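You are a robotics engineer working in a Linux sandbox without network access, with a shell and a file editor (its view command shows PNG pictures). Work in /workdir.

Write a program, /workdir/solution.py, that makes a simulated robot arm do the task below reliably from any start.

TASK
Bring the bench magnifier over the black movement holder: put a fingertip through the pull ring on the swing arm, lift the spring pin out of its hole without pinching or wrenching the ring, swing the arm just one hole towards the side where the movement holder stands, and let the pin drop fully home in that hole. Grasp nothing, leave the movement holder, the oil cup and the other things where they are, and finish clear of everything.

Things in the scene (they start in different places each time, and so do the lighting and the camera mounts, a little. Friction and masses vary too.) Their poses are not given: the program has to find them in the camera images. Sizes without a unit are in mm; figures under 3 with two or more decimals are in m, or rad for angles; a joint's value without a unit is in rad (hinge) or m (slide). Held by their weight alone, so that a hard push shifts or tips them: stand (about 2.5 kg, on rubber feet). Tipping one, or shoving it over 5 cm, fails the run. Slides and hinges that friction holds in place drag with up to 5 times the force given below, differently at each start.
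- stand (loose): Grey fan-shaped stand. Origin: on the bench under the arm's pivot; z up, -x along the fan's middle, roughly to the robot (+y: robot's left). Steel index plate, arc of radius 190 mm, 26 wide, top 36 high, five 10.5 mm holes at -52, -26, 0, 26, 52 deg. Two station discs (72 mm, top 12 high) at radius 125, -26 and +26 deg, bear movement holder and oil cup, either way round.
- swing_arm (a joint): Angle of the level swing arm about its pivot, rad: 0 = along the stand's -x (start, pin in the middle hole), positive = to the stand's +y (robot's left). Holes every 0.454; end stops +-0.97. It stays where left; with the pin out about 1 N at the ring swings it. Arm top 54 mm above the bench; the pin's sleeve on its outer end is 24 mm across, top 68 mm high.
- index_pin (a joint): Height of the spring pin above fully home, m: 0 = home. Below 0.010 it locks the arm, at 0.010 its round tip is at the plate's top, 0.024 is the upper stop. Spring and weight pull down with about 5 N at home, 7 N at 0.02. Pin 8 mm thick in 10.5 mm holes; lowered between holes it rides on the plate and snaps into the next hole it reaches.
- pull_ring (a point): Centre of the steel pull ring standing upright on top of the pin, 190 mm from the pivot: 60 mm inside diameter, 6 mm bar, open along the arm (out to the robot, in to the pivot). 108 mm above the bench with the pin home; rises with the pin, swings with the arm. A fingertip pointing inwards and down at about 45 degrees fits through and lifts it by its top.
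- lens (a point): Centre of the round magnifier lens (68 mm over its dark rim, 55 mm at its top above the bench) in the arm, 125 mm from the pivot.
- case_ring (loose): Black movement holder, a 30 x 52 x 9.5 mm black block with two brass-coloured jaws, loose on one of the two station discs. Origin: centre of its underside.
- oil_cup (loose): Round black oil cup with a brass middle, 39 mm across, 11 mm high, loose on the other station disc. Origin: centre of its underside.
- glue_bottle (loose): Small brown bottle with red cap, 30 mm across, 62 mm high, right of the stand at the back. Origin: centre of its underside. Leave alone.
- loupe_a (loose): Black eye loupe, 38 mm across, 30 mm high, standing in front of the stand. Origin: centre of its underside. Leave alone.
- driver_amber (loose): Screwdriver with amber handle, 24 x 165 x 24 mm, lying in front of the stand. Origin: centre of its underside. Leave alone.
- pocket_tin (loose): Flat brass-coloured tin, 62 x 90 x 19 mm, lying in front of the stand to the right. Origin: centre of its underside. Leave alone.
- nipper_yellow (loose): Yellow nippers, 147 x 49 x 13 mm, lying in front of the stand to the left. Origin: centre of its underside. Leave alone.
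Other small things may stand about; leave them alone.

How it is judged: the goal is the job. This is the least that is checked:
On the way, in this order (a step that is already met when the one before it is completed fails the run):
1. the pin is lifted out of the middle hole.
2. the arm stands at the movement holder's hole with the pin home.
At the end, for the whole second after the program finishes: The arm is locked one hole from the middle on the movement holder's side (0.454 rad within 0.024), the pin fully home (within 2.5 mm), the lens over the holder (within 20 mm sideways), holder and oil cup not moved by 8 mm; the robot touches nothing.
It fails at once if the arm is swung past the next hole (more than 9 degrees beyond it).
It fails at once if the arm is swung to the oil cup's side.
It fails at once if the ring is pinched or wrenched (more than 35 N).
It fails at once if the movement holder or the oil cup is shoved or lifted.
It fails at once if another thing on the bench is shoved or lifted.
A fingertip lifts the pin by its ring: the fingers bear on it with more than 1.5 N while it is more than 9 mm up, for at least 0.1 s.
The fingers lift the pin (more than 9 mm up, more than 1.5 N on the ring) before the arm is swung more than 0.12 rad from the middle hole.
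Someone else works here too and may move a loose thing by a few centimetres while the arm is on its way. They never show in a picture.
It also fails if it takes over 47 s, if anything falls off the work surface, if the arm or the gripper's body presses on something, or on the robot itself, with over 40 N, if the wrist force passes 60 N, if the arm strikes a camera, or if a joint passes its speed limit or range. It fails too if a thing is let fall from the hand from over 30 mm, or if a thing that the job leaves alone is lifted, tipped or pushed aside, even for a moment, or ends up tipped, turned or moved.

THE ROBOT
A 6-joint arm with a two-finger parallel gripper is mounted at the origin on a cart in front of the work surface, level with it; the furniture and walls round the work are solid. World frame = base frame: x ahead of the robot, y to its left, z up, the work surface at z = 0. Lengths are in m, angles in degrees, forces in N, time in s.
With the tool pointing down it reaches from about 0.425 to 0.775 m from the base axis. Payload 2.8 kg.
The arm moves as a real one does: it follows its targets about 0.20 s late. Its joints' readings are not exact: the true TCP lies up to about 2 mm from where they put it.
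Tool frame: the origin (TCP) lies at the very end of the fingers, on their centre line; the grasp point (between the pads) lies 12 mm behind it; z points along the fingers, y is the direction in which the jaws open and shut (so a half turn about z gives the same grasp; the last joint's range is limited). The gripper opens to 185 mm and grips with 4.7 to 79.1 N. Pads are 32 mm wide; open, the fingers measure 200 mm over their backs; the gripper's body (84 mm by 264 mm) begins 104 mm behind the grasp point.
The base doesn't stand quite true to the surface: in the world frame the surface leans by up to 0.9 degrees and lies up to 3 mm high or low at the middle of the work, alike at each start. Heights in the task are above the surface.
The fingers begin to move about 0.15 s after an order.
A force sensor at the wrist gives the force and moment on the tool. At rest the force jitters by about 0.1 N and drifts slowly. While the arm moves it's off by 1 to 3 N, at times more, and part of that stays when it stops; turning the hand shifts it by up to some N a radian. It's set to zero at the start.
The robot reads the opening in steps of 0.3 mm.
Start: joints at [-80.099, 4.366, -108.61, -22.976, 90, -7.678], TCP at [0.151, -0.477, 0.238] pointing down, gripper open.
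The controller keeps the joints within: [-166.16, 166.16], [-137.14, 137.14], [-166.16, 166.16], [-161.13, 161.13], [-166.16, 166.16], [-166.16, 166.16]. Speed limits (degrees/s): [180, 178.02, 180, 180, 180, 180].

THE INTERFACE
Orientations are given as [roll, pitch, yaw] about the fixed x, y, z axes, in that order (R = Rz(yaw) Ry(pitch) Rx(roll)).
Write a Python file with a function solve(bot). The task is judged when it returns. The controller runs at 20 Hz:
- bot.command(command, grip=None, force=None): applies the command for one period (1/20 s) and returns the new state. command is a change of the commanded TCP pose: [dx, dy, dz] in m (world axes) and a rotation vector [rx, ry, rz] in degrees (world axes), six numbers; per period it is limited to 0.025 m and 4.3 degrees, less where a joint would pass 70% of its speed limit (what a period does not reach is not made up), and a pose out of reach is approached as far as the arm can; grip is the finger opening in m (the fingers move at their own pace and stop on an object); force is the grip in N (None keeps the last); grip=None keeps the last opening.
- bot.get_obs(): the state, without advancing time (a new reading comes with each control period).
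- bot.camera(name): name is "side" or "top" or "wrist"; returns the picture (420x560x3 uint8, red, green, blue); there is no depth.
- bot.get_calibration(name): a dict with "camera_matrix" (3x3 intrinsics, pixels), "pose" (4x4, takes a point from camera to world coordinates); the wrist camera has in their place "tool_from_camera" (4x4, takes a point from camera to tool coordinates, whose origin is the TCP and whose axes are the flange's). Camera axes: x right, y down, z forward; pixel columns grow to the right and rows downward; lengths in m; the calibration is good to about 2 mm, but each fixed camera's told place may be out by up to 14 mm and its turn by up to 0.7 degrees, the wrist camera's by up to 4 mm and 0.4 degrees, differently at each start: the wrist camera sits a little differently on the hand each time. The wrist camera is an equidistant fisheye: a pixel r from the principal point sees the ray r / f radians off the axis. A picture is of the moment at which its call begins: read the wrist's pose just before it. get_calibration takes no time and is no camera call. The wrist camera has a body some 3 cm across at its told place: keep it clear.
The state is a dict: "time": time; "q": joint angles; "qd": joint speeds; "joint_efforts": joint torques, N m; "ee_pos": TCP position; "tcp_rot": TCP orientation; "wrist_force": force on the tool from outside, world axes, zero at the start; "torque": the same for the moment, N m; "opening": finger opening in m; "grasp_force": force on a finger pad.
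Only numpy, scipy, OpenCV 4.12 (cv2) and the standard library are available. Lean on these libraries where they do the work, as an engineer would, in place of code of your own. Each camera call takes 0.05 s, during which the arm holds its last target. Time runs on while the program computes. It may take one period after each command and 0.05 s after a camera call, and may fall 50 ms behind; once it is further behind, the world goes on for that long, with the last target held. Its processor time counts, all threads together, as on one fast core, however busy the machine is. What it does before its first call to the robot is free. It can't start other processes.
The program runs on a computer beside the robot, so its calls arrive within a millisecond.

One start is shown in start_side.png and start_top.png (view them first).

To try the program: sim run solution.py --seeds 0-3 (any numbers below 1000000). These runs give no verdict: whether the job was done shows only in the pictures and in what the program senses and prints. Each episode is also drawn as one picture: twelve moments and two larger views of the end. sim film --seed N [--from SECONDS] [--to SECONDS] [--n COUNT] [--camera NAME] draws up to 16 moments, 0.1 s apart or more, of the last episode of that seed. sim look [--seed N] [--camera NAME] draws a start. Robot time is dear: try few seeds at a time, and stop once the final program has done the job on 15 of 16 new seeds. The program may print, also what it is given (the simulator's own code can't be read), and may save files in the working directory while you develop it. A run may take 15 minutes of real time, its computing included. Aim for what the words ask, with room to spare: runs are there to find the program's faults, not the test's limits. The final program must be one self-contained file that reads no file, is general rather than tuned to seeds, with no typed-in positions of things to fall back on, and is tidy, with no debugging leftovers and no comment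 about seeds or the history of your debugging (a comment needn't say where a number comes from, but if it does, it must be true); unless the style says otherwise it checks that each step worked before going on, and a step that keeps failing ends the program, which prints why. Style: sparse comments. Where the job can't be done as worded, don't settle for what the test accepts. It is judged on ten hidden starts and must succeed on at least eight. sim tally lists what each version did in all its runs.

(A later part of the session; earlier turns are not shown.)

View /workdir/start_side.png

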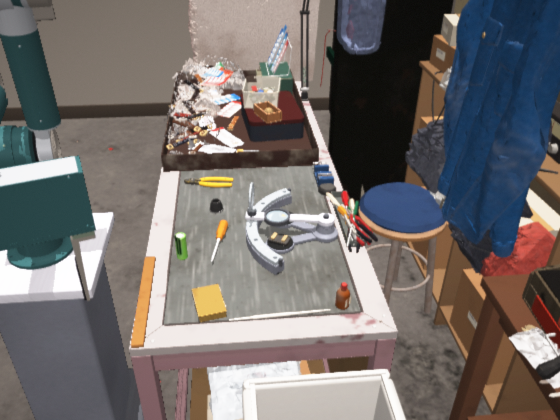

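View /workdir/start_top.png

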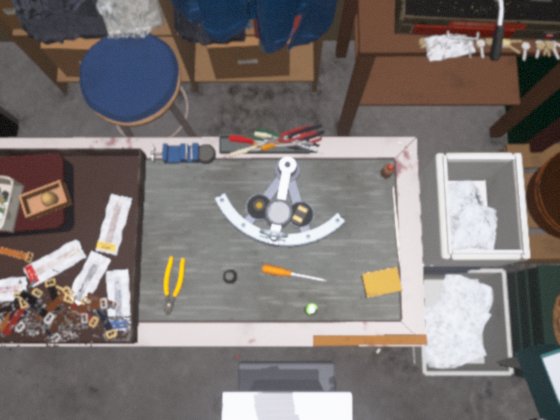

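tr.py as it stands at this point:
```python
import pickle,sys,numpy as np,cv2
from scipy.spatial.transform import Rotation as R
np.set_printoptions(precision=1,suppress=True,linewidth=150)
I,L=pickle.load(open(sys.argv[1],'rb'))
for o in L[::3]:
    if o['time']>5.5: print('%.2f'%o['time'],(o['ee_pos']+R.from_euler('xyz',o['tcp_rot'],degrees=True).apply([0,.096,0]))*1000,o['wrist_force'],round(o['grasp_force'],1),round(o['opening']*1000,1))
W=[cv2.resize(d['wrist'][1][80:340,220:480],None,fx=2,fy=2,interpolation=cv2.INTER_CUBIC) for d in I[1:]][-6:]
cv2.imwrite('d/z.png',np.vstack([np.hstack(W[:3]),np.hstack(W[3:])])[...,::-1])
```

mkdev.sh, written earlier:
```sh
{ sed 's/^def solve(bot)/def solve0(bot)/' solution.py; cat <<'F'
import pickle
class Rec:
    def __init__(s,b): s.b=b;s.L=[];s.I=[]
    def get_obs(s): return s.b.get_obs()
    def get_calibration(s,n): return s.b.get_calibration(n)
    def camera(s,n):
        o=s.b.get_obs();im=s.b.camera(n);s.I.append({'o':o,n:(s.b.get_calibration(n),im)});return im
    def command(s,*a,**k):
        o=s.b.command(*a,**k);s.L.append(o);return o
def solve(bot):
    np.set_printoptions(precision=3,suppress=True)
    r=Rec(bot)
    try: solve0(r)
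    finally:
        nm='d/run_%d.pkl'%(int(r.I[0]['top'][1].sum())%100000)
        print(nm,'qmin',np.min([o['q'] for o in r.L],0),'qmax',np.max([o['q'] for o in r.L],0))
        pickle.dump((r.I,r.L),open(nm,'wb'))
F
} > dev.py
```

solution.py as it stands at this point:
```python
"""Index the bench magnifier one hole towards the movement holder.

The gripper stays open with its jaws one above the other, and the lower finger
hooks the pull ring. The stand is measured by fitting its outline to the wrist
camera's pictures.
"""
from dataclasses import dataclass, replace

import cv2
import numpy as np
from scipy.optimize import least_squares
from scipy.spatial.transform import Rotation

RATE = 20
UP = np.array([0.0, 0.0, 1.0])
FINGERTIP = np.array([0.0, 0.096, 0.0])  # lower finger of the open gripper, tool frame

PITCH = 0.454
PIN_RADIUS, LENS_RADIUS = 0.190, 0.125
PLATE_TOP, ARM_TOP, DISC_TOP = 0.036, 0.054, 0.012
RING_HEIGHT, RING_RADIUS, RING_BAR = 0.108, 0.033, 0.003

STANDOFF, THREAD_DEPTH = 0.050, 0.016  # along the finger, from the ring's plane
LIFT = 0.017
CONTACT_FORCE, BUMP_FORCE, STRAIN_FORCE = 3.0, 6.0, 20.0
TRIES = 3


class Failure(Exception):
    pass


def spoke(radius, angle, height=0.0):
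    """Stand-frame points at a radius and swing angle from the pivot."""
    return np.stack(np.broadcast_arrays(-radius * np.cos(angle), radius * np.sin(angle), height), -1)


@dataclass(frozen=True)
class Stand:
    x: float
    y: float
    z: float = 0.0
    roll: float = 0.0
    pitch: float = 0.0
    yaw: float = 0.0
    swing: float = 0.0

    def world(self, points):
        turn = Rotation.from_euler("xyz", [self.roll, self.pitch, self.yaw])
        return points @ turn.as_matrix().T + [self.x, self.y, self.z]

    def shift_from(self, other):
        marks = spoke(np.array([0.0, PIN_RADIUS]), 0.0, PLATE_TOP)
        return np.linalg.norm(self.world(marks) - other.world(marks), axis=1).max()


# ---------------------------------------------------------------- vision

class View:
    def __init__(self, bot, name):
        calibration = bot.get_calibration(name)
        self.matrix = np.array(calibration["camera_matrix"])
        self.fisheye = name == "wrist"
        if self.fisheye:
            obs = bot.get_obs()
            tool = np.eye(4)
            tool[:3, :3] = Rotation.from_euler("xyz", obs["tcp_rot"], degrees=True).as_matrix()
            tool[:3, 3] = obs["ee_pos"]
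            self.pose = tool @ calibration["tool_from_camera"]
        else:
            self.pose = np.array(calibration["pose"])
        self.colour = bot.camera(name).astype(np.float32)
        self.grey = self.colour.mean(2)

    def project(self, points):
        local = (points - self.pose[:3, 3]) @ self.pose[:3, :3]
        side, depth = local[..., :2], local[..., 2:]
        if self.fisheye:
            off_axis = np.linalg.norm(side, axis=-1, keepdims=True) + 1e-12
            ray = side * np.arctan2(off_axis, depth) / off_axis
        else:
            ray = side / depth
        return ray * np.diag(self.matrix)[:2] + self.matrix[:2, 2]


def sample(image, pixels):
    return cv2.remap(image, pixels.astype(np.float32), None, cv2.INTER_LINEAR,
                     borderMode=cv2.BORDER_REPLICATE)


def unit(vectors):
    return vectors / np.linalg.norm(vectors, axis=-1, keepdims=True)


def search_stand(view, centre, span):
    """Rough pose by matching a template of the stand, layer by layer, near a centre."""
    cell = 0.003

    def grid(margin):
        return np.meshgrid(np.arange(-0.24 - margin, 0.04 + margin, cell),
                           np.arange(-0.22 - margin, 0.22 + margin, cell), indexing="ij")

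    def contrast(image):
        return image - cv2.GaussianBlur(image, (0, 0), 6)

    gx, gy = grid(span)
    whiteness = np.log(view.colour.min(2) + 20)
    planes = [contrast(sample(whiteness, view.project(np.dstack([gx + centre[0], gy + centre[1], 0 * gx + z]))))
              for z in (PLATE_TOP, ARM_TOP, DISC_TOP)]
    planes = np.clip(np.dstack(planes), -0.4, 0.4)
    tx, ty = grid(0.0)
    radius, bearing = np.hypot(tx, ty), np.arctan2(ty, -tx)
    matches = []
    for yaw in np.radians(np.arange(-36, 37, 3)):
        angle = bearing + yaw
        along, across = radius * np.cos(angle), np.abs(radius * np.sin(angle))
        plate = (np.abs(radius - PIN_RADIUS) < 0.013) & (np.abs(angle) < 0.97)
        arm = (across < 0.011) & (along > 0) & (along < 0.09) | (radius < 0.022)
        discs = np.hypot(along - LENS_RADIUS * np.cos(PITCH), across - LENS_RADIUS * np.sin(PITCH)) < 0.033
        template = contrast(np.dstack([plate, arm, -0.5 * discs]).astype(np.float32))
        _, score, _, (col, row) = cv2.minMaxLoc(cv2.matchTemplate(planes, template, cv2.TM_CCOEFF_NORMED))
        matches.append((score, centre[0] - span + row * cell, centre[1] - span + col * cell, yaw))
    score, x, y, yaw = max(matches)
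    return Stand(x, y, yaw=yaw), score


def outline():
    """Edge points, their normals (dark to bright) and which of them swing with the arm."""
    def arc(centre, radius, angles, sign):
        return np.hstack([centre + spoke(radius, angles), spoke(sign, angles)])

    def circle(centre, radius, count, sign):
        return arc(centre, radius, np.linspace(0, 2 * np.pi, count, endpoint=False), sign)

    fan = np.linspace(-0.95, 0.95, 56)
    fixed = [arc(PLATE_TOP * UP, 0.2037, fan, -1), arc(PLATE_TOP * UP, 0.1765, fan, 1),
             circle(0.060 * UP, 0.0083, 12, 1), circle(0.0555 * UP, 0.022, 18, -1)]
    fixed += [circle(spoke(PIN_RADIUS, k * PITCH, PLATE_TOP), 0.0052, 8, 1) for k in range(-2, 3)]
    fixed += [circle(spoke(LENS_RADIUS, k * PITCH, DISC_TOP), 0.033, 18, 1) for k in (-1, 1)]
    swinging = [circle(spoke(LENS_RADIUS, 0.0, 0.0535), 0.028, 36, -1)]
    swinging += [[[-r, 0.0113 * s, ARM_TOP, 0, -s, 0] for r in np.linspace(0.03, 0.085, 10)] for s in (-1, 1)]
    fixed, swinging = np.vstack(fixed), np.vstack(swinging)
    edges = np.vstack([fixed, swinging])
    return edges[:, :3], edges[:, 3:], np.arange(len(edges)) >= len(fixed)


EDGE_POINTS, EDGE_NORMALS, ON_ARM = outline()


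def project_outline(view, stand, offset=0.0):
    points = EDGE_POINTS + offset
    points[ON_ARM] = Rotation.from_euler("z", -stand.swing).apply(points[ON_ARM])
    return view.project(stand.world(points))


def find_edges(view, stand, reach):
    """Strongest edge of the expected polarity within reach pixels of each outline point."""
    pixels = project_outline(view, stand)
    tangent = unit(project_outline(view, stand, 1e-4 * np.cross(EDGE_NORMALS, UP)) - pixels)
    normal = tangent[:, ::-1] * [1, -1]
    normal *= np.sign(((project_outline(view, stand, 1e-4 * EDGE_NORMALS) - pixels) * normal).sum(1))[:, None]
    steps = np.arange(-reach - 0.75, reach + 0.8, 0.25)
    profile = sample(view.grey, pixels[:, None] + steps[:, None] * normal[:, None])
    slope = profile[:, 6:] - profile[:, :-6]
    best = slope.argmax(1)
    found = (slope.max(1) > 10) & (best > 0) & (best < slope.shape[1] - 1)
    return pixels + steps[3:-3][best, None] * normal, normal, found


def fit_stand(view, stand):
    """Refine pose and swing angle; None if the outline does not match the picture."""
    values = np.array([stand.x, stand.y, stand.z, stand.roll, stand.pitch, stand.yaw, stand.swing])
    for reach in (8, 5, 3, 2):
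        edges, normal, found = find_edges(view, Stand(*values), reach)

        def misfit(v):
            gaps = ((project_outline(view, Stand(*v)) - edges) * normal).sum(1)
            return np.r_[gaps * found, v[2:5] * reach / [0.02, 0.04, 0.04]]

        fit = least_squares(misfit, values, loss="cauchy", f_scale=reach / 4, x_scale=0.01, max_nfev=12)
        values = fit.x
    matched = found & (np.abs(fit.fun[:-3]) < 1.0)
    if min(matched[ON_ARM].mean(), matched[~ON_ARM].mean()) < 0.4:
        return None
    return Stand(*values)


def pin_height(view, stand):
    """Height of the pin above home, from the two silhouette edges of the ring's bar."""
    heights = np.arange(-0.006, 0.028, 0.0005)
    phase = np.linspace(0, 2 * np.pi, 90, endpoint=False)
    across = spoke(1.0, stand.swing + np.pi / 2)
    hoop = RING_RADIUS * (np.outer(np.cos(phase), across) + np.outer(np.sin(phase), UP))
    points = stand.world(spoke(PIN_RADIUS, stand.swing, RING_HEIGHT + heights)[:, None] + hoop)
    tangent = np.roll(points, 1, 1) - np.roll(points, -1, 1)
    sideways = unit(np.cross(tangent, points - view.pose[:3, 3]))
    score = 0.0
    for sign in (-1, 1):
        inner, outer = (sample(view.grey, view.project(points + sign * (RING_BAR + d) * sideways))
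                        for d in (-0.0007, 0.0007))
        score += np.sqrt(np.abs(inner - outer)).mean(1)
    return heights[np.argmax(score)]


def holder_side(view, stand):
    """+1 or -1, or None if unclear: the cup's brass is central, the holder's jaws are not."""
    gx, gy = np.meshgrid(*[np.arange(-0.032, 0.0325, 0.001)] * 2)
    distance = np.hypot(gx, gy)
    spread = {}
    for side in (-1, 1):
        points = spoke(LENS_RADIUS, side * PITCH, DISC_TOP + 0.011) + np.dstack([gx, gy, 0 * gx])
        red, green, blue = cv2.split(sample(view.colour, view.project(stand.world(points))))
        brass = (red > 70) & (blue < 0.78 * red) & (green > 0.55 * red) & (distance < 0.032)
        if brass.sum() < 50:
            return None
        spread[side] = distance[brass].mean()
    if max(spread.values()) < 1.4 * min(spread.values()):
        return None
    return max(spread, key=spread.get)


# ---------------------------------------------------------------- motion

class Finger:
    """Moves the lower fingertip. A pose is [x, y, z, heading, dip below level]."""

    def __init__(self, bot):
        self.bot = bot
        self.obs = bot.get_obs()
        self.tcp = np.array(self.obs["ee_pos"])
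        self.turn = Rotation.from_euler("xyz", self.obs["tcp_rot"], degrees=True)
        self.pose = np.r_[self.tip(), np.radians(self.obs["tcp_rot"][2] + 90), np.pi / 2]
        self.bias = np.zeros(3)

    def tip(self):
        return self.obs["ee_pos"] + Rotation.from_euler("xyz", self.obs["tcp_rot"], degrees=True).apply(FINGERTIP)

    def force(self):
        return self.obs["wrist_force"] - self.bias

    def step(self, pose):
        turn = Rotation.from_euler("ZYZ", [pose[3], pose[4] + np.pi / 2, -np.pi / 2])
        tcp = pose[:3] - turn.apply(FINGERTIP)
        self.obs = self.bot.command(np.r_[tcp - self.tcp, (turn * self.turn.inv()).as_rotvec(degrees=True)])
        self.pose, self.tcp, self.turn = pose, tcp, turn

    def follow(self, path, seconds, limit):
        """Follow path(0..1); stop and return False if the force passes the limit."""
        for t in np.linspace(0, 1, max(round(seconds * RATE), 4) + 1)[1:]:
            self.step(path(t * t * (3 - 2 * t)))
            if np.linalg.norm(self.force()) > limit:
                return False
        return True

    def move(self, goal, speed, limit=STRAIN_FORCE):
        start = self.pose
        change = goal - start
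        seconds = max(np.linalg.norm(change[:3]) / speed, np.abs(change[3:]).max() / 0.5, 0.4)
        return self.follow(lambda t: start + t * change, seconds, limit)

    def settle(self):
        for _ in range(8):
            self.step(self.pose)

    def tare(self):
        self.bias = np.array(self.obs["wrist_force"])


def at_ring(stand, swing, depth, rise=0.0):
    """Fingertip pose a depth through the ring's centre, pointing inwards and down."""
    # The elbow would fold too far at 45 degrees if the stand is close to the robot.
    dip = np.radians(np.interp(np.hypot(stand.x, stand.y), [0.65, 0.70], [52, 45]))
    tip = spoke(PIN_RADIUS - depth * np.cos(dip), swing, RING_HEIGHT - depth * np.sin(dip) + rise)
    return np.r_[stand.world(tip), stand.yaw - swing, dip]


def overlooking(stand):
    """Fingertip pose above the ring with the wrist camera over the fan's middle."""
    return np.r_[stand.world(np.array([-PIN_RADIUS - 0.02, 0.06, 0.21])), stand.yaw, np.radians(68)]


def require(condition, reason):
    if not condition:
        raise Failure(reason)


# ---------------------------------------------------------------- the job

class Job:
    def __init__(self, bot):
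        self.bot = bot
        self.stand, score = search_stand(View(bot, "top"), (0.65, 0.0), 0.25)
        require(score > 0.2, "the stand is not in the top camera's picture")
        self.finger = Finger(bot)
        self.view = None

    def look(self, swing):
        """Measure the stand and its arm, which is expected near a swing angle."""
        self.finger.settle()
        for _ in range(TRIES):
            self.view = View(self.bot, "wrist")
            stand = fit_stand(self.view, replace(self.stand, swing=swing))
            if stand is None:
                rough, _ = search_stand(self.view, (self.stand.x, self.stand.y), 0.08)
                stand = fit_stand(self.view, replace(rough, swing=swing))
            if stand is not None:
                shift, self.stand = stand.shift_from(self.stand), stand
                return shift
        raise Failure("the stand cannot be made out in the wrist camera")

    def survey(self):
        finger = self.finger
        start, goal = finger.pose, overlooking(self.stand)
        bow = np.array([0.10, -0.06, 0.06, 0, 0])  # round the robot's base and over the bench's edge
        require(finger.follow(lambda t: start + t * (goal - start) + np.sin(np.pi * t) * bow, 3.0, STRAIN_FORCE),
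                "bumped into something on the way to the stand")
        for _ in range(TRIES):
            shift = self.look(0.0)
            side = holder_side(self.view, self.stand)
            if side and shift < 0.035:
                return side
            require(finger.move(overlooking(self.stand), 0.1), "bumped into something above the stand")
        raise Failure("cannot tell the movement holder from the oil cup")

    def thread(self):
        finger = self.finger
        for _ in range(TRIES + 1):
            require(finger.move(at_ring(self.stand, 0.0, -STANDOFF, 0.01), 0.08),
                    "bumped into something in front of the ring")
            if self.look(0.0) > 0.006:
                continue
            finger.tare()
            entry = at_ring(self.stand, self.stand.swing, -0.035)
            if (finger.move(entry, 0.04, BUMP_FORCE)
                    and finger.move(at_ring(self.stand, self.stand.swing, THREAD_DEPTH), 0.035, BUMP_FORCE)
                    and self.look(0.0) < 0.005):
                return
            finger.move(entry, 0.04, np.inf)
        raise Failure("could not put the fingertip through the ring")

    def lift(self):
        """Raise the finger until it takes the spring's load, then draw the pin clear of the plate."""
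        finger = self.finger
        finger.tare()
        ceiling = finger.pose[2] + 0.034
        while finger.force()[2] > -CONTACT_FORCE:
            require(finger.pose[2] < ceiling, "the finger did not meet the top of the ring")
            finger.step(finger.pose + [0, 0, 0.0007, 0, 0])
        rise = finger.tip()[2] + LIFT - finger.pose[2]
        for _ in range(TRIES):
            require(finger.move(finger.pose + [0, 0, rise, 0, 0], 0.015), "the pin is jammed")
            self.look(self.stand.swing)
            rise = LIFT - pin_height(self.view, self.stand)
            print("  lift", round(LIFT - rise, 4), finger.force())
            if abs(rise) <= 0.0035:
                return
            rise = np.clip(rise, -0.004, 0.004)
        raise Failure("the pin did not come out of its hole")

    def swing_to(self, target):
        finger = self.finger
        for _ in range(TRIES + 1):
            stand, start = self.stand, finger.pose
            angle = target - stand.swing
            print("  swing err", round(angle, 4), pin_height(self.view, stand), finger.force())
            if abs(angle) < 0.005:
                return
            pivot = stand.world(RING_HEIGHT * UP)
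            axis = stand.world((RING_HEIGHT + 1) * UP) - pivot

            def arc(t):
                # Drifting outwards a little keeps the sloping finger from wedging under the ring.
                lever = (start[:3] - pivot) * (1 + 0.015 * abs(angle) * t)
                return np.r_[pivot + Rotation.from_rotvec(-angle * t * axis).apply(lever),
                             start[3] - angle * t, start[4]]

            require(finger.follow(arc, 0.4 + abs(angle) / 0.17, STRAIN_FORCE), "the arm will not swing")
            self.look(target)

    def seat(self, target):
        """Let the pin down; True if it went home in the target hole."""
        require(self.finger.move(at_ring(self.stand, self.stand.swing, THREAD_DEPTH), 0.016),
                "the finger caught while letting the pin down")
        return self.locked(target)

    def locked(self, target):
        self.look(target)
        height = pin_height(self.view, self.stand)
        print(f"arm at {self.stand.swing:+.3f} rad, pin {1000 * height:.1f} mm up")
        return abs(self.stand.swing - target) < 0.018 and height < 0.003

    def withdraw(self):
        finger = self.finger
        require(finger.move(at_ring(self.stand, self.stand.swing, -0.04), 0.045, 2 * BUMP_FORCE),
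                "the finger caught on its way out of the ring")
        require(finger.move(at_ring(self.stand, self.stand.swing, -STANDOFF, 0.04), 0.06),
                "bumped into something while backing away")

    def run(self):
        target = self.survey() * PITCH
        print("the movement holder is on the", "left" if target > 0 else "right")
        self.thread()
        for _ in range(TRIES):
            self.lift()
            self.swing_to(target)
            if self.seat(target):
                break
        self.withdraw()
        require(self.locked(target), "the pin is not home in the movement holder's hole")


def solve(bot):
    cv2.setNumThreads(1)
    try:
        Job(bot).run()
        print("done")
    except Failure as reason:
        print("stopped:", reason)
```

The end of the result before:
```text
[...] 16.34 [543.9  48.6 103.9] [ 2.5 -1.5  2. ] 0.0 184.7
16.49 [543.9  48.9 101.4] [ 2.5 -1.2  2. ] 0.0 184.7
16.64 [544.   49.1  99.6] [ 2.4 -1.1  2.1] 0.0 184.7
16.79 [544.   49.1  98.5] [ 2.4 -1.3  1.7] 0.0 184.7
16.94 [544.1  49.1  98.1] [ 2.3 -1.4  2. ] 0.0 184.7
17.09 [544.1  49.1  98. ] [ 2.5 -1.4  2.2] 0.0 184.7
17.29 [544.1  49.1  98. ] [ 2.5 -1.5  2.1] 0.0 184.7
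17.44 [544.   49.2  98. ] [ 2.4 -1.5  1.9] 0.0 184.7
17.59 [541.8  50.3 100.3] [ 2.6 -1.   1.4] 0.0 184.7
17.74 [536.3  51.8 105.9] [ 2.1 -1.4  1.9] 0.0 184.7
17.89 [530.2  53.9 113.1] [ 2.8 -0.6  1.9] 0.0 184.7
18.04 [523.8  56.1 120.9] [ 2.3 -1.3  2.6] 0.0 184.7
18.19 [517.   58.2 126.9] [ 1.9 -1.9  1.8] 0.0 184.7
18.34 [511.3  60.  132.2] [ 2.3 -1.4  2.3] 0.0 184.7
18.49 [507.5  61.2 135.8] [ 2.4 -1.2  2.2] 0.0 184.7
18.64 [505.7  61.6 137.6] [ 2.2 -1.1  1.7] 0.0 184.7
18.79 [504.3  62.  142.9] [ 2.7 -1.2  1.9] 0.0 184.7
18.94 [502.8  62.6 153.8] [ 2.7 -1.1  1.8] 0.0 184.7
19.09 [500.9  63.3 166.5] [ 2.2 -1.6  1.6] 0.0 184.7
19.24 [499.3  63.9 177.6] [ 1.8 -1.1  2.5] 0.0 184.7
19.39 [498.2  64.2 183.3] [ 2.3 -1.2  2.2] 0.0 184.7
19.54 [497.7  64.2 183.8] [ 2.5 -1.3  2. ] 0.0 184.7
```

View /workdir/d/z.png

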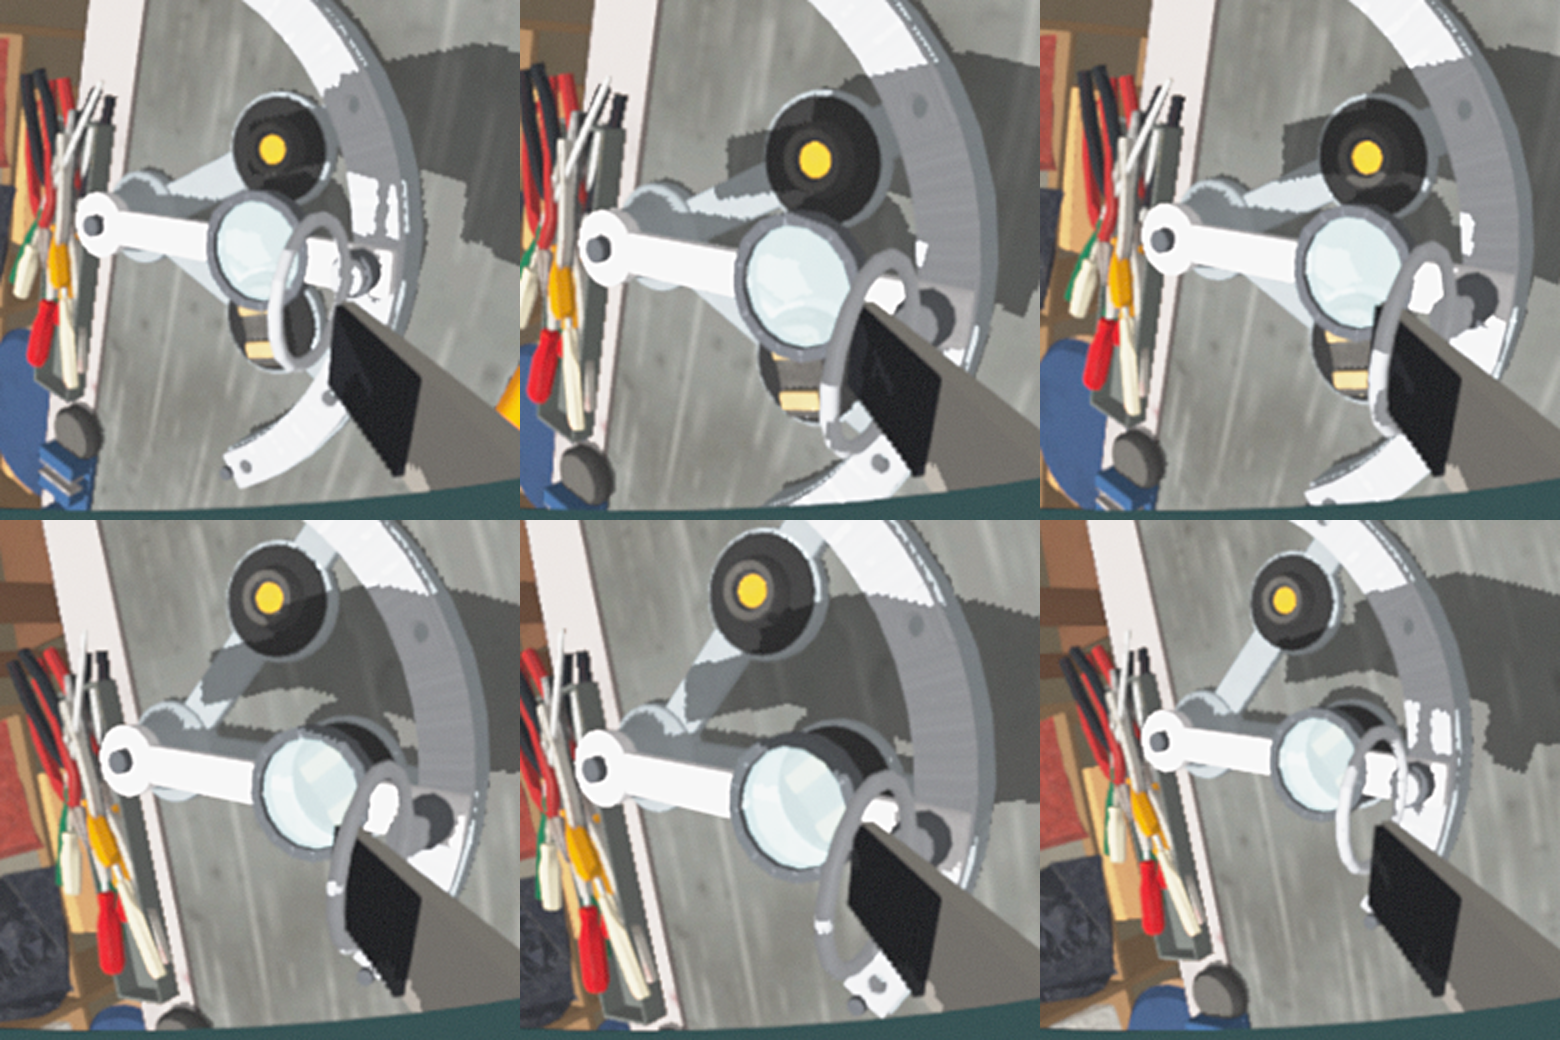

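```bash
cd /workdir; python3 - <<'E'
s=open('solution.py').read()
s=s.replace("0.050, 0.016","0.050, 0.019").replace("LIFT = 0.017","LIFT = 0.0165")
s=s.replace("""        self.view = None
""","""        self.view = None
        self.home_reading = 0.0
""")
s=s.replace("""    def survey(self):""","""    def pin(self):
        return pin_height(self.view, self.stand) - self.home_reading

    def survey(self):""")
s=s.replace("""                    and self.look(0.0) < 0.005):
""","""                    and self.look(0.0) < 0.005):
                self.home_reading = np.clip(self.pin(), -0.002, 0.002)
""")
s=s.replace("LIFT - pin_height(self.view, self.stand)","LIFT - self.pin()").replace("height = pin_height(self.view, self.stand)","height = self.pin()")
s=s.replace("pin_height(self.view, stand), finger","round(self.pin(),4), finger").replace("height < 0.003","height < 0.004")
s=s.replace("                return shift\n","                print('  look', round(self.finger.obs['time'],1), round(shift,4), np.array(list(vars(stand).values())), round(pin_height(self.view,stand),4), Q[-1])\n                return shift\n")
s=s.replace("    if min(matched","    Q.append(np.array([matched[ON_ARM].mean(), matched[~ON_ARM].mean()]))\n    if min(matched").replace("TRIES = 3\n","TRIES = 3\nQ = []\n")
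open('solution.py','w').write(s)
E
sh mkdev.sh; sim run dev.py --seeds 2-7
```

```text
seed 2: ran (21.9 s, 0.25 s of it while the program computed)
  peaks (forces smoothed over 0.04 s; joint_speed as a share of its limit): {'wrist_N': 10.65, 'joint_speed': 0.56}
  printed:
      look 3.7 0.0135 [ 0.715 -0.026  0.004  0.003 -0.017 -0.166 -0.001] 0.0145 [1.    0.784]
    the movement holder is on the right
      look 5.2 0.0008 [ 0.715 -0.026  0.004  0.002 -0.011 -0.165 -0.001] 0.0005 [0.875 0.729]
      look 7.8 0.0011 [ 0.714 -0.027  0.004 -0.006 -0.015 -0.17  -0.005] 0.0015 [0.804 0.5  ]
      look 10.8 0.0007 [ 0.714 -0.026  0.004 -0.    -0.016 -0.165 -0.001] 0.0185 [0.821 0.546]
      lift 0.017 [-3.785 -0.024 -7.14 ]
      swing err -0.4533 0.017 [-3.785 -0.024 -7.14 ]
      look 14.2 0.0014 [ 0.714 -0.026  0.003  0.004 -0.014 -0.163 -0.439] 0.0165 [0.857 0.523]
      swing err -0.0149 0.015 [-4.104  2.08  -6.681]
      look 15.2 0.0003 [ 0.713 -0.026  0.003  0.003 -0.015 -0.163 -0.454] 0.0165 [0.857 0.564]
      swing err -0.0004 0.015 [-4.174  2.191 -6.646]
      look 18.0 0.0008 [ 0.713 -0.026  0.003 -0.005 -0.014 -0.167 -0.459] 0.001 [0.893 0.454]
    arm at -0.459 rad, pin -0.5 mm up
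      look 20.6 0.0011 [ 0.713 -0.026  0.003  0.003 -0.009 -0.163 -0.455] 0.0015 [0.857 0.702]
    arm at -0.455 rad, pin 0.0 mm up
    done
    d/run_68224.pkl qmin [ -80.099    2.468 -145.535 -141.924   85.98    -7.678] qmax [   0.271   51.762 -100.487  -17.577  120.154   98.635]
seed 3: ran (20.62 s, 0.22 s of it while the program computed)
  peaks (forces smoothed over 0.04 s; joint_speed as a share of its limit): {'wrist_N': 9.47, 'joint_speed': 0.65}
  printed:
      look 3.7 0.0126 [ 0.706 -0.037  0.007 -0.001 -0.019  0.035  0.001] -0.0005 [1.    0.757]
    the movement holder is on the right
      look 5.0 0.0015 [ 0.705 -0.037  0.006 -0.    -0.016  0.036 -0.   ] 0.0 [0.821 0.725]
      look 7.6 0.0007 [ 0.704 -0.038  0.006 -0.003 -0.017  0.033 -0.002] 0.0 [0.482 0.569]
      look 10.5 0.0004 [ 0.704 -0.037  0.006  0.    -0.018  0.037 -0.001] 0.0165 [0.5   0.592]
      lift 0.0165 [-4.497  0.898 -6.961]
      swing err -0.4527 0.0165 [-4.497  0.898 -6.961]
      look 14.0 0.0007 [ 0.704 -0.038  0.006 -0.    -0.019  0.035 -0.452] 0.0165 [0.679 0.491]
      swing err -0.0017 0.0165 [-1.23   2.295 -6.684]
      look 16.7 0.0007 [ 0.704 -0.038  0.006 -0.003 -0.021  0.032 -0.464] 0.001 [0.643 0.445]
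    arm at -0.464 rad, pin 1.0 mm up
      look 19.3 0.0015 [ 0.704 -0.038  0.006 -0.001 -0.013  0.035 -0.462] 0.0 [0.875 0.739]
    arm at -0.462 rad, pin 0.0 mm up
    done
    d/run_87028.pkl qmin [ -80.099    2.932 -148.988 -142.954   89.998   -7.678] qmax [ -7.823  50.985 -99.494 -16.739 129.859  79.976]
seed 4: ran (21.65 s, 0.25 s of it while the program computed)
  peaks (forces smoothed over 0.04 s; joint_speed as a share of its limit): {'wrist_N': 9.06, 'joint_speed': 0.52}
  printed:
      look 3.7 0.0157 [ 0.708  0.061  0.002 -0.001 -0.016  0.189  0.003] 0.0045 [1.    0.761]
    the movement holder is on the left
      look 5.3 0.0006 [ 0.708  0.061  0.002 -0.005 -0.013  0.189 -0.001] 0.0005 [0.893 0.665]
      look 7.9 0.001 [ 0.708  0.061  0.003 -0.008 -0.019  0.188 -0.001] 0.0005 [0.857 0.55 ]
      look 10.8 0.0019 [ 0.709  0.061  0.002 -0.005 -0.025  0.189  0.002] 0.0205 [0.839 0.546]
      lift 0.02 [-3.726  0.337 -6.843]
      look 11.7 0.0003 [ 0.709  0.061  0.002 -0.008 -0.027  0.188  0.001] 0.0175 [0.804 0.555]
      lift 0.017 [-1.489  0.112 -6.422]
      swing err 0.453 0.017 [-1.489  0.112 -6.422]
      look 15.2 0.0021 [ 0.708  0.059  0.002 -0.015 -0.016  0.184  0.451] 0.013 [0.857 0.656]
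      swing err 0.0033 0.0125 [-0.902 -0.471 -6.066]
      look 17.8 0.0005 [ 0.708  0.059  0.002 -0.017 -0.014  0.184  0.45 ] 0.001 [0.857 0.693]
    arm at +0.450 rad, pin 0.5 mm up
      look 20.3 0.0006 [ 0.708  0.059  0.002 -0.015 -0.012  0.184  0.449] 0.0015 [0.875 0.716]
    arm at +0.449 rad, pin 1.0 mm up
    done
    d/run_15476.pkl qmin [ -80.099   -0.038 -148.185 -142.16    70.117   -7.678] qmax [  13.37    51.583 -104.173  -16.769  105.623  111.111]
seed 5: ran (20.17 s, 0.77 s of it while the program computed)
  peaks (forces smoothed over 0.04 s; joint_speed as a share of its limit): {'wrist_N': 10.05, 'joint_speed': 0.55}
  printed:
      look 3.7 0.0049 [ 0.718  0.039  0.003  0.    -0.018 -0.143 -0.   ] 0.003 [1.    0.853]
    the movement holder is on the right
      look 5.2 0.0012 [ 0.719  0.039  0.002 -0.002 -0.012 -0.145 -0.003] 0.0 [0.946 0.72 ]
      look 7.8 0.0005 [ 0.718  0.039  0.003  0.002 -0.016 -0.143 -0.001] 0.001 [0.857 0.56 ]
      look 10.8 0.0023 [ 0.72   0.039  0.002  0.003 -0.025 -0.144  0.003] 0.0205 [0.821 0.61 ]
      lift 0.0195 [-3.209  0.335 -6.912]
      swing err -0.457 0.0195 [-3.209  0.335 -6.912]
      look 14.4 0.0017 [ 0.72   0.04   0.001  0.008 -0.015 -0.143 -0.448] 0.016 [0.875 0.436]
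      swing err -0.0055 0.015 [-5.676 -0.264 -6.603]
      look 15.3 0.0008 [ 0.721  0.04   0.002  0.011 -0.019 -0.141 -0.452] 0.018 [0.839 0.454]
      swing err -0.0021 0.017 [-5.823 -0.434 -6.48 ]
    stopped: the stand cannot be made out in the wrist camera
    d/run_63003.pkl qmin [ -80.101    0.58  -143.367 -139.161   81.481   -7.678] qmax [   7.699   51.687 -103.958  -17.766  113.769  105.579]
seed 6: ran (21.82 s, 0.23 s of it while the program computed)
  peaks (forces smoothed over 0.04 s; joint_speed as a share of its limit): {'wrist_N': 10.58, 'joint_speed': 0.64}
  printed:
      look 3.7 0.0088 [ 0.706  0.038  0.007 -0.003 -0.018  0.08  -0.002] 0.0045 [1.    0.771]
    the movement holder is on the right
      look 5.1 0.0018 [ 0.704  0.038  0.006 -0.003 -0.013  0.082 -0.001] 0.0 [0.911 0.752]
      look 7.6 0.0007 [ 0.704  0.038  0.006 -0.006 -0.014  0.079 -0.   ] -0.001 [0.804 0.619]
      look 10.6 0.0007 [ 0.704  0.038  0.006  0.003 -0.015  0.083  0.002] 0.016 [0.821 0.619]
      lift 0.017 [-3.243  0.653 -6.951]
      swing err -0.4558 0.017 [-3.243  0.653 -6.951]
      look 14.2 0.0013 [ 0.704  0.037  0.005  0.002 -0.011  0.083 -0.448] 0.015 [0.857 0.56 ]
      swing err -0.0059 0.016 [-4.971  1.924 -6.865]
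      look 15.1 0.0004 [ 0.704  0.037  0.005  0.005 -0.013  0.084 -0.453] 0.0155 [0.821 0.569]
      swing err -0.0013 0.0165 [-4.934  1.867 -6.757]
      look 17.9 0.0007 [ 0.705  0.037  0.005 -0.001 -0.016  0.083 -0.461] 0.0 [0.821 0.491]
    arm at -0.461 rad, pin 1.0 mm up
      look 20.5 0.0013 [ 0.705  0.038  0.004  0.    -0.006  0.085 -0.463] -0.0015 [0.911 0.729]
    arm at -0.463 rad, pin -0.5 mm up
    done
    d/run_15559.pkl qmin [ -80.1      1.046 -148.931 -144.491   89.999   -7.679] qmax [   0.475   51.42  -102.878  -16.917  127.905   84.905]
seed 7: ran (20.77 s, 0.28 s of it while the program computed)
  peaks (forces smoothed over 0.04 s; joint_speed as a share of its limit): {'wrist_N': 11.03, 'joint_speed': 0.56}
  printed:
      look 3.7 0.0071 [ 0.712 -0.018  0.006 -0.004 -0.014  0.137 -0.001] 0.0035 [1.    0.771]
    the movement holder is on the left
      look 5.1 0.0012 [ 0.711 -0.017  0.005 -0.001 -0.011  0.139  0.   ] -0.0005 [0.875 0.748]
      look 7.7 0.0011 [ 0.712 -0.018  0.006 -0.005 -0.018  0.136  0.   ] 0.0015 [0.804 0.601]
      look 10.6 0.0006 [ 0.712 -0.018  0.005 -0.    -0.017  0.138  0.002] 0.018 [0.804 0.587]
      lift 0.0165 [-3.669 -0.059 -6.971]
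      swing err 0.4517 0.0165 [-3.669 -0.059 -6.971]
      look 14.1 0.001 [ 0.712 -0.019  0.005 -0.012 -0.013  0.134  0.45 ] 0.017 [0.804 0.693]
      swing err 0.0039 0.0155 [-4.751  0.478 -6.723]
      look 16.8 0.0011 [ 0.711 -0.018  0.006 -0.01  -0.009  0.134  0.453] 0.0 [0.821 0.72 ]
    arm at +0.453 rad, pin -1.5 mm up
      look 19.4 0.0007 [ 0.712 -0.018  0.005 -0.01  -0.007  0.133  0.451] -0.0005 [0.875 0.729]
    arm at +0.451 rad, pin -2.0 mm up
    done
    d/run_16225.pkl qmin [ -80.099    2.643 -147.157 -138.404   74.193   -7.68 ] qmax [  4.228  50.531 -99.725 -16.528 109.737 106.347]
seed 2 drawn, picture: /workdir/pics/film_13_2.png
seed 3 drawn, picture: /workdir/pics/film_13_3.png
seed 4 drawn, picture: /workdir/pics/film_13_4.png
seed 5 drawn, picture: /workdir/pics/film_13_5.png
seed 6 drawn, picture: /workdir/pics/film_13_6.png
seed 7 drawn, picture: /workdir/pics/film_13_7.png
6 run
```

```bash
cd /workdir; cat > ov.py <<'E'
import solution as S,pickle,sys,numpy as np,cv2
class B:
    def __init__(s,d):s.d=d
    def get_obs(s):return s.d['o']
    def get_calibration(s,n):return s.d[n][0]
    def camera(s,n):return s.d[n][1]
I,L=pickle.load(open('d/run_63003.pkl','rb'))
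st=S.Stand(.72,.04,.002,.008,-.015,-.143,-.452)
out=[]
for k in (5,7):
    v=S.View(B(I[k]),'wrist');e,n,f=S.find_edges(v,st,2);p=S.project_outline(v,st)
    im=cv2.resize(I[k]['wrist'][1],None,fx=2,fy=2,interpolation=cv2.INTER_CUBIC)
    for a,b,c in zip(p,e,f): cv2.circle(im,tuple(np.round(a*2+.5).astype(int).tolist()),2,(0,255,0) if c and np.linalg.norm(a-b)<1 else (255,0,0),-1)
    out.append(im[:,300:])
cv2.imwrite('d/z2.png',np.hstack(out)[...,::-1])
E
python3 ov.py; python3 tr.py d/run_15476.pkl | awk '$1>9 && $1<17'
```

View /workdir/d/z2.png

```text
9.05 [533.5  27.5 107.6] [-0.7  0.3 -2. ] 0.0 184.7
9.20 [533.4  27.5 109.7] [-0.6  0.4 -1.9] 0.0 184.7
9.35 [533.3  27.5 111.8] [-0.6  0.2 -2. ] 0.0 184.7
9.50 [533.   27.5 113.3] [-0.3  0.4 -6.6] 1.4 184.7
9.65 [533.   27.5 115.2] [-0.8  0.4 -7. ] 1.9 184.7
9.80 [533.   27.5 116.7] [-1.3  0.4 -7.4] 2.1 184.7
9.95 [533.1  27.5 118.9] [-2.   0.4 -7.8] 2.4 184.7
10.10 [533.1  27.5 122. ] [-2.7  1.  -8.2] 2.7 184.7
10.25 [533.2  27.5 125.2] [-2.9  1.  -8.5] 3.1 184.7
10.40 [533.2  27.5 128.1] [-3.6  0.9 -8.8] 3.3 184.7
10.55 [533.2  27.5 129.8] [-3.9  0.6 -8.8] 3.5 184.7
10.70 [533.2  27.5 130.3] [-3.8  0.6 -9. ] 3.5 184.7
10.85 [533.2  27.5 130.3] [-3.9  0.7 -9.2] 3.5 184.7
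11.05 [533.2  27.5 130.4] [-4.   0.6 -9.1] 3.5 184.7
11.20 [533.2  27.5 130.4] [-4.   0.6 -8.8] 3.5 184.7
11.35 [533.2  27.5 129. ] [-3.4  0.4 -9. ] 3.2 184.7
11.50 [533.   27.5 127.4] [-1.5  0.4 -8.8] 2.6 184.7
11.65 [533.   27.5 127. ] [-1.6  0.2 -8.7] 2.6 184.7
11.85 [533.   27.5 126.9] [-1.6  0.4 -8.4] 2.6 184.7
12.00 [533.   27.6 126.9] [-1.  -0.7 -8.5] 2.3 184.7
12.15 [532.8  28.4 127. ] [-1.3 -1.5 -8.5] 2.2 184.7
12.30 [532.5  30.4 126.9] [-2.2 -1.7 -8.7] 2.5 184.7
12.45 [532.   33.4 126.9] [-2.2 -1.7 -8.7] 2.5 184.7
12.60 [531.3  37.1 126.8] [-1.5 -1.1 -8.6] 2.2 184.7
12.75 [530.4  41.5 126.6] [-1.1 -1.  -8.2] 2.1 184.7
12.90 [529.9  46.2 126.6] [-2.  -1.3 -8.2] 2.7 184.7
13.05 [529.7  51.3 126.6] [-3.2 -1.  -8. ] 3.0 184.7
13.20 [529.6  56.9 126.9] [-4.1 -0.7 -8.6] 3.4 184.7
13.35 [529.8  62.7 127.9] [-8.2 -0.5 -7.8] 4.4 184.7
13.50 [529.9  68.6 127.7] [-6.  -0.5 -8.7] 3.8 184.7
13.65 [530.   74.4 126.6] [-3.5 -0.2 -8.6] 2.9 184.7
13.80 [530.3  79.9 125.4] [-1.7 -0.5 -8.5] 2.3 184.7
13.95 [531.   85.2 126.2] [-1.9 -0.2 -8.5] 2.4 184.7
14.10 [531.7  90.2 126.7] [-1.4  0.3 -8.6] 2.3 184.7
14.25 [532.5  94.8 127. ] [-1.1 -0.1 -8.7] 2.1 184.7
14.40 [533.3  98.6 127. ] [-1.  -0.2 -8.5] 2.2 184.7
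14.55 [533.9 101.8 127. ] [-1.2  0.2 -8.2] 2.2 184.7
14.70 [534.5 104.2 127.1] [-1.5  0.2 -8.6] 2.2 184.7
14.85 [534.9 105.6 127.1] [-1.  -0.1 -8.3] 2.2 184.7
15.00 [534.9 106.1 127. ] [-0.9  0.  -8.5] 2.1 184.7
15.15 [535.  106.3 127. ] [-1.2  0.  -8.5] 2.2 184.7
15.35 [535.  106.3 127. ] [-1.1 -0.2 -8.4] 2.2 184.7
15.50 [535.  106.3 127. ] [-1.3  0.2 -8.4] 2.3 184.7
15.65 [535.1 106.4 127. ] [-1.7  0.3 -7.9] 2.4 184.7
15.80 [535.1 106.4 125.3] [-2.1  0.5 -8. ] 2.4 184.7
15.95 [535.1 106.4 122.3] [-1.9  0.6 -8.1] 2.4 184.7
16.10 [535.2 106.3 119.2] [-2.4  0.7 -7.5] 2.3 184.7
16.25 [535.3 106.3 115.9] [-3.1  0.9 -7.1] 2.4 184.7
16.40 [535.8 106.4 113.3] [-1.8  1.8 -1.7] 0.4 184.7
16.55 [536.1 106.3 109.8] [-0.8  1.  -2. ] 0.0 184.7
16.70 [535.8 106.2 105.7] [-0.3  1.3 -2.1] 0.0 184.7
16.85 [535.7 106.2 102.3] [-0.9  1.6 -2. ] 0.0 184.7
```

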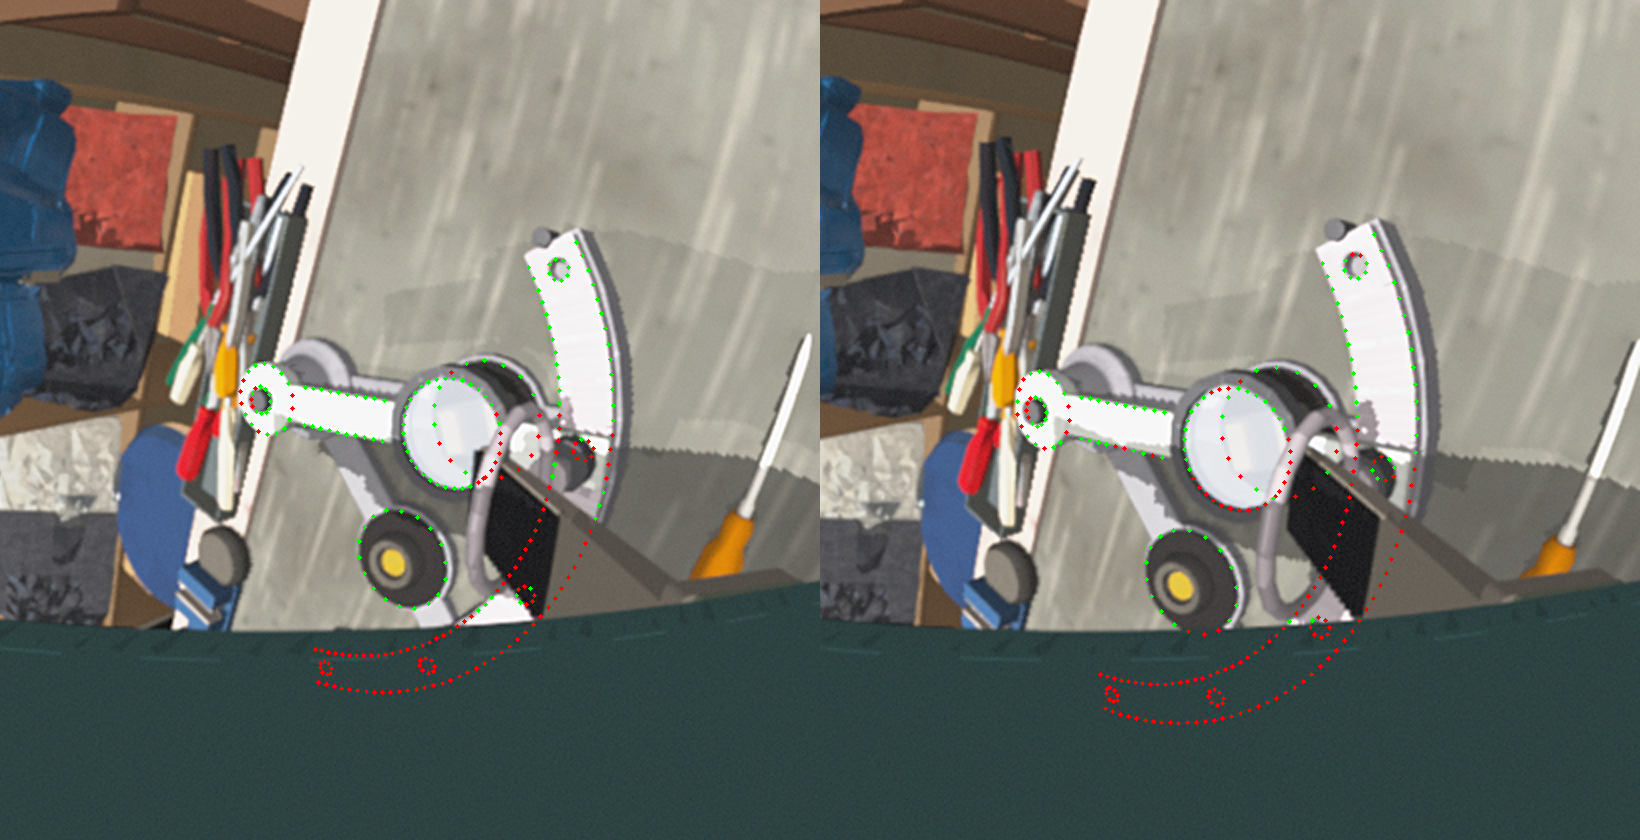

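```bash
cd /workdir; python3 - <<'E'
s=open('solution.py').read()
def rep(a,b):
    global s
    assert s.count(a)==1,a
    s=s.replace(a,b)
rep("""            tool = np.eye(4)
            tool[:3, :3] = Rotation.from_euler("xyz", obs["tcp_rot"], degrees=True).as_matrix()
            tool[:3, 3] = obs["ee_pos"]
            self.pose = tool @ calibration["tool_from_camera"]
""","""            self.tool = np.eye(4)
            self.tool[:3, :3] = Rotation.from_euler("xyz", obs["tcp_rot"], degrees=True).as_matrix()
            self.tool[:3, 3] = obs["ee_pos"]
            self.pose = self.tool @ calibration["tool_from_camera"]
""")
rep("""+ self.matrix[:2, 2]

""","""+ self.matrix[:2, 2]

    def behind_gripper(self, points):
        \"\"\"Which points the lower finger or the gripper's body hides from the wrist camera.\"\"\"
        eye = (self.pose[:3, 3] - self.tool[:3, 3]) @ self.tool[:3, :3]
        rays = (points - self.pose[:3, 3]) @ self.tool[:3, :3]
        crossings = (FINGER_BOX[:, None] - eye) / rays
        finger = crossings.min(0).max(-1) < crossings.max(0).min(-1)
        return finger | (-rays[:, 0] > BODY_SLOPE * rays[:, 2])

""")
rep("""tool frame

""","""tool frame
FINGER_BOX = np.array([[-0.018, 0.090, -0.116], [0.018, 0.110, 0.002]])
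BODY_SLOPE = np.tan(np.radians(30))  # camera rays further off the tool's axis meet its body

""")
rep("""def project_outline(view, stand, offset=0.0):""","""def place_outline(stand, offset=0.0):""")
rep("    return view.project(stand.world(points))\n","    return stand.world(points)\n")
i=s.index("def find_edges");j=s.index("def pin_height")
s=s[:i]+'''def find_edges(view, stand, reach):
    """Strongest edge of the expected polarity within reach pixels of each outline point."""
    pixels, along, brighter = (view.project(place_outline(stand, 1e-4 * offset))
                               for offset in (0.0, np.cross(EDGE_NORMALS, UP), EDGE_NORMALS))
    normal = unit(along - pixels)[:, ::-1] * [1, -1]
    normal *= np.sign(((brighter - pixels) * normal).sum(1))[:, None]
    steps = np.arange(-reach - 0.75, reach + 0.8, 0.25)
    profile = sample(view.grey, pixels[:, None] + steps[:, None] * normal[:, None])
    slope = profile[:, 6:] - profile[:, :-6]
    best = slope.argmax(1)
    found = (slope.max(1) > 10) & (best > 0) & (best < slope.shape[1] - 1)
    return pixels + steps[3:-3][best, None] * normal, normal, found


def fit_stand(view, stand, with_tilt):
    """Refine pose and swing angle; None if the outline does not match the picture."""
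    names = ["x", "y", "z", "yaw", "swing"] + ["roll", "pitch"] * with_tilt

    def varied(values):
        return replace(stand, **dict(zip(names, values)))

    for reach in (8, 5, 3, 2):
        visible = ~view.behind_gripper(place_outline(stand))
        edges, normal, found = find_edges(view, stand, reach)
        found &= visible

        def gaps(values):
            return found * ((view.project(place_outline(varied(values))) - edges) * normal).sum(1)

        fit = least_squares(gaps, [getattr(stand, name) for name in names],
                            loss="cauchy", f_scale=reach / 4, x_scale=0.01, max_nfev=12)
        stand = varied(fit.x)
    matched = found & (np.abs(fit.fun) < 1.0)
    Q.append(np.array([matched[part].sum() / visible[part].sum() for part in (ON_ARM, ~ON_ARM)]))
    if all(matched[part].sum() > max(0.4 * visible[part].sum(), 15) for part in (ON_ARM, ~ON_ARM)):
        return stand
    return None


'''+s[j:]
rep("def look(self, swing):","def look(self, swing, with_tilt=False):")
rep("replace(self.stand, swing=swing))","replace(self.stand, swing=swing), with_tilt)")
rep("replace(rough, swing=swing))","replace(self.stand, x=rough.x, y=rough.y, yaw=rough.yaw, swing=swing), with_tilt)")
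rep("shift = self.look(0.0)","shift = self.look(0.0, with_tilt=True)")
rep("if self.look(0.0) > 0.006","if self.look(0.0, with_tilt=True) > 0.006")
i=s.index("        ceiling = finger");j=s.index('        raise Failure("the pin did not come')
s=s[:i]+'''        ceiling = finger.pose[2] + 0.042
        for _ in range(TRIES):
            while finger.force()[2] > -CONTACT_FORCE:
                require(finger.pose[2] < ceiling, "the finger did not meet the top of the ring")
                finger.step(finger.pose + [0, 0, 0.0007, 0, 0])
            height = self.pin()
            rise = finger.tip()[2] - finger.pose[2] + LIFT - (height if height > HOME_LIMIT else 0.0)
            require(finger.move(finger.pose + [0, 0, rise, 0, 0], 0.015), "the pin is jammed")
            self.look(self.stand.swing)
            if self.pin() > CLEAR_LIMIT:
                return
'''+s[j:]
rep("LIFT = 0.0165\n","LIFT = 0.0175\nHOME_LIMIT, CLEAR_LIMIT = 0.004, 0.013  # pin heights as the camera reads them\n")
rep("height < 0.004","height < HOME_LIMIT")
open('solution.py','w').write(s)
E
cat > off2.py <<'E'
import solution as S,pickle,glob,numpy as np,cv2
from dataclasses import replace
np.set_printoptions(precision=3,suppress=True,linewidth=170)
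class B:
    def __init__(s,d):s.d=d
    def get_obs(s):return s.d['o']
    def get_calibration(s,n):return s.d[n][0]
    def camera(s,n):return s.d[n][1]
for fn in sorted(glob.glob('d/run_*')):
    I,L=pickle.load(open(fn,'rb'))
    st0,sc=S.search_stand(S.View(B(I[0]),'top'),(.65,0),.25)
    v=S.View(B(I[1]),'wrist');r,sc2=S.search_stand(v,(st0.x,st0.y),.08);st0=S.fit_stand(v,r,True);side=S.holder_side(v,st0);print(fn,round(sc,2),round(sc2,2),side,np.array([st0.roll,st0.pitch]))
    for mode in (99,3,2):
        st=st0;o=[]
        for k,d in enumerate(I[2:],2):
            v=S.View(B(d),'wrist');f=S.fit_stand(v,replace(st,swing=side*.454*(d['o']['time']>13)),k<mode)
            if f is None:o.append('FAIL');continue
            st=f;o.append('%5.1f %6.3f'%(S.pin_height(v,f)*1e3,f.swing)+(' [%.2f %.2f]'%tuple(S.Q[-1]) if mode==3 else ' '*12))
        print('  ',mode%10,'|'.join(o))
E
python3 off2.py
```

```text
d/run_15476.pkl 0.3 0.26 1 [-0.002 -0.02 ]
   9   2.0 -0.002            |  1.0 -0.001            | 20.5  0.000            | 16.0 -0.001            | 15.0  0.451            |  2.5  0.451            |  2.0  0.448            
   3   2.0 -0.002 [0.84 0.76]|  0.5 -0.002 [0.92 0.81]| 18.0 -0.001 [0.94 0.80]| 14.5 -0.001 [0.90 0.79]| 14.0  0.453 [0.96 0.80]|  1.0  0.453 [0.94 0.83]|  2.0  0.451 [0.88 0.81]
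   2   1.5  0.000            |  1.0  0.002            | 19.0  0.002            | 15.5  0.002            | 12.5  0.456            |  0.5  0.455            |  1.5  0.454            
d/run_15559.pkl 0.35 0.25 -1 [-0.004 -0.019]
   9   0.5 -0.001            | -0.5 -0.000            | 18.5  0.002            | 17.5 -0.446            | 18.0 -0.450            |  1.0 -0.459            | -1.5 -0.464            
   3   0.5 -0.001 [0.91 0.83]|  1.5 -0.001 [0.82 0.83]| 17.5 -0.000 [0.90 0.79]| 17.5 -0.450 [0.96 0.81]| 17.0 -0.457 [0.94 0.77]|  2.0 -0.463 [0.85 0.80]|  0.0 -0.468 [0.86 0.83]
   2   0.5  0.001            |  0.0  0.000            | 17.0  0.002            | 16.0 -0.449            | 16.0 -0.455            |  0.0 -0.462            |  0.0 -0.466            
d/run_16225.pkl 0.34 0.24 1 [-0.003 -0.014]
   9   1.0  0.001            |  2.0  0.000            | 18.5  0.002            | 17.0  0.451            |  1.0  0.455            |  0.0  0.452            
   3   1.0  0.001 [0.88 0.82]|  1.0  0.001 [0.84 0.83]| 17.0  0.001 [0.90 0.83]| 16.0  0.454 [0.90 0.79]|  0.5  0.457 [0.79 0.85]|  0.5  0.456 [0.88 0.82]
   2   1.0  0.001            |  1.0  0.001            | 17.0  0.002            | 15.5  0.453            |  0.0  0.457            |  0.0  0.456            
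d/run_25687.pkl 0.32 0.25 -1 [-0.004 -0.019]
   9   0.5 -0.000            |  1.0 -0.001            | 21.0  0.003            | 19.5 -0.453            |  2.5 -0.455            |  1.0 -0.458            
   3   0.5 -0.000 [0.91 0.79]|  0.0 -0.002 [0.94 0.81]| 18.0 -0.000 [0.92 0.76]| 17.0 -0.458 [0.94 0.77]|  0.5 -0.463 [0.85 0.71]|  1.0 -0.465 [0.89 0.80]
   2   1.5  0.001            |  1.0  0.000            | 19.0  0.002            | 18.5 -0.457            |  1.5 -0.460            |  2.0 -0.464            
d/run_63003.pkl 0.32 0.26 -1 [-0.001 -0.019]
   9   1.0 -0.003            |  1.5  0.001            | 20.0  0.004            | 16.5 -0.449            | 17.5 -0.453            |  3.5 -0.456            |  3.0 -0.457            |  3.0 -0.457            
   3   1.0 -0.003 [0.95 0.80]|  1.0 -0.002 [0.94 0.82]| 18.0 -0.001 [0.92 0.84]| 14.5 -0.452 [0.96 0.75]| 15.0 -0.459 [0.96 0.79]|  0.0 -0.462 [0.92 0.71]|  0.0 -0.461 [0.92 0.70]|  0.5 -0.462 [0.92 0.68]
   2   1.5 -0.002            |  1.5 -0.001            | 18.5  0.001            | 16.0 -0.451            | 16.0 -0.457            |  0.5 -0.461            |  0.5 -0.460            |  1.0 -0.460            
d/run_68224.pkl 0.33 0.25 -1 [ 0.004 -0.019]
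   9   1.0 -0.001            |  4.0 -0.003            | 20.5  0.001            | 16.5 -0.439            | 17.5 -0.453            |  3.0 -0.454            |  2.0 -0.456            
   3   1.0 -0.001 [0.93 0.78]|  1.0 -0.001 [0.88 0.62]| 17.5  0.002 [0.94 0.65]| 15.5 -0.438 [0.98 0.71]| 15.5 -0.452 [0.98 0.73]|  1.5 -0.456 [0.96 0.69]|  2.5 -0.456 [0.88 0.79]
   2   2.0  0.000            |  2.5  0.001            | 19.0  0.003            | 17.0 -0.437            | 17.0 -0.451            |  2.5 -0.454            |  3.5 -0.455            
d/run_87028.pkl 0.33 0.25 -1 [-0.   -0.02]
   9   1.0 -0.002            |  0.5 -0.003            | 17.5 -0.002            | 18.5 -0.450            |  2.0 -0.463            |  0.5 -0.463            
   3   1.0 -0.002 [0.88 0.77]|  1.0 -0.004 [0.55 0.80]| 17.5 -0.002 [0.63 0.76]| 17.0 -0.453 [0.78 0.76]|  1.0 -0.464 [0.77 0.75]|  1.0 -0.466 [0.86 0.82]
   2   1.0 -0.000            |  1.0 -0.001            | 17.5  0.000            | 17.0 -0.452            |  1.5 -0.462            |  1.5 -0.463            
d/run_98646.pkl 0.34 0.23 1 [-0.001 -0.025]
   9   0.5  0.002            |  2.5 -0.002            | 21.5  0.000            | 19.0  0.451            |  3.5  0.461            |  1.5  0.460            
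   3   0.5  0.002 [0.93 0.71]|  1.5  0.001 [0.90 0.68]| 18.5  0.000 [0.94 0.71]| 15.5  0.454 [0.96 0.69]|  0.0  0.462 [0.91 0.70]|  0.5  0.459 [0.91 0.70]
   2   1.5  0.002            |  2.0  0.001            | 19.5  0.001            | 16.0  0.455            |  1.0  0.464            |  1.0  0.463
```

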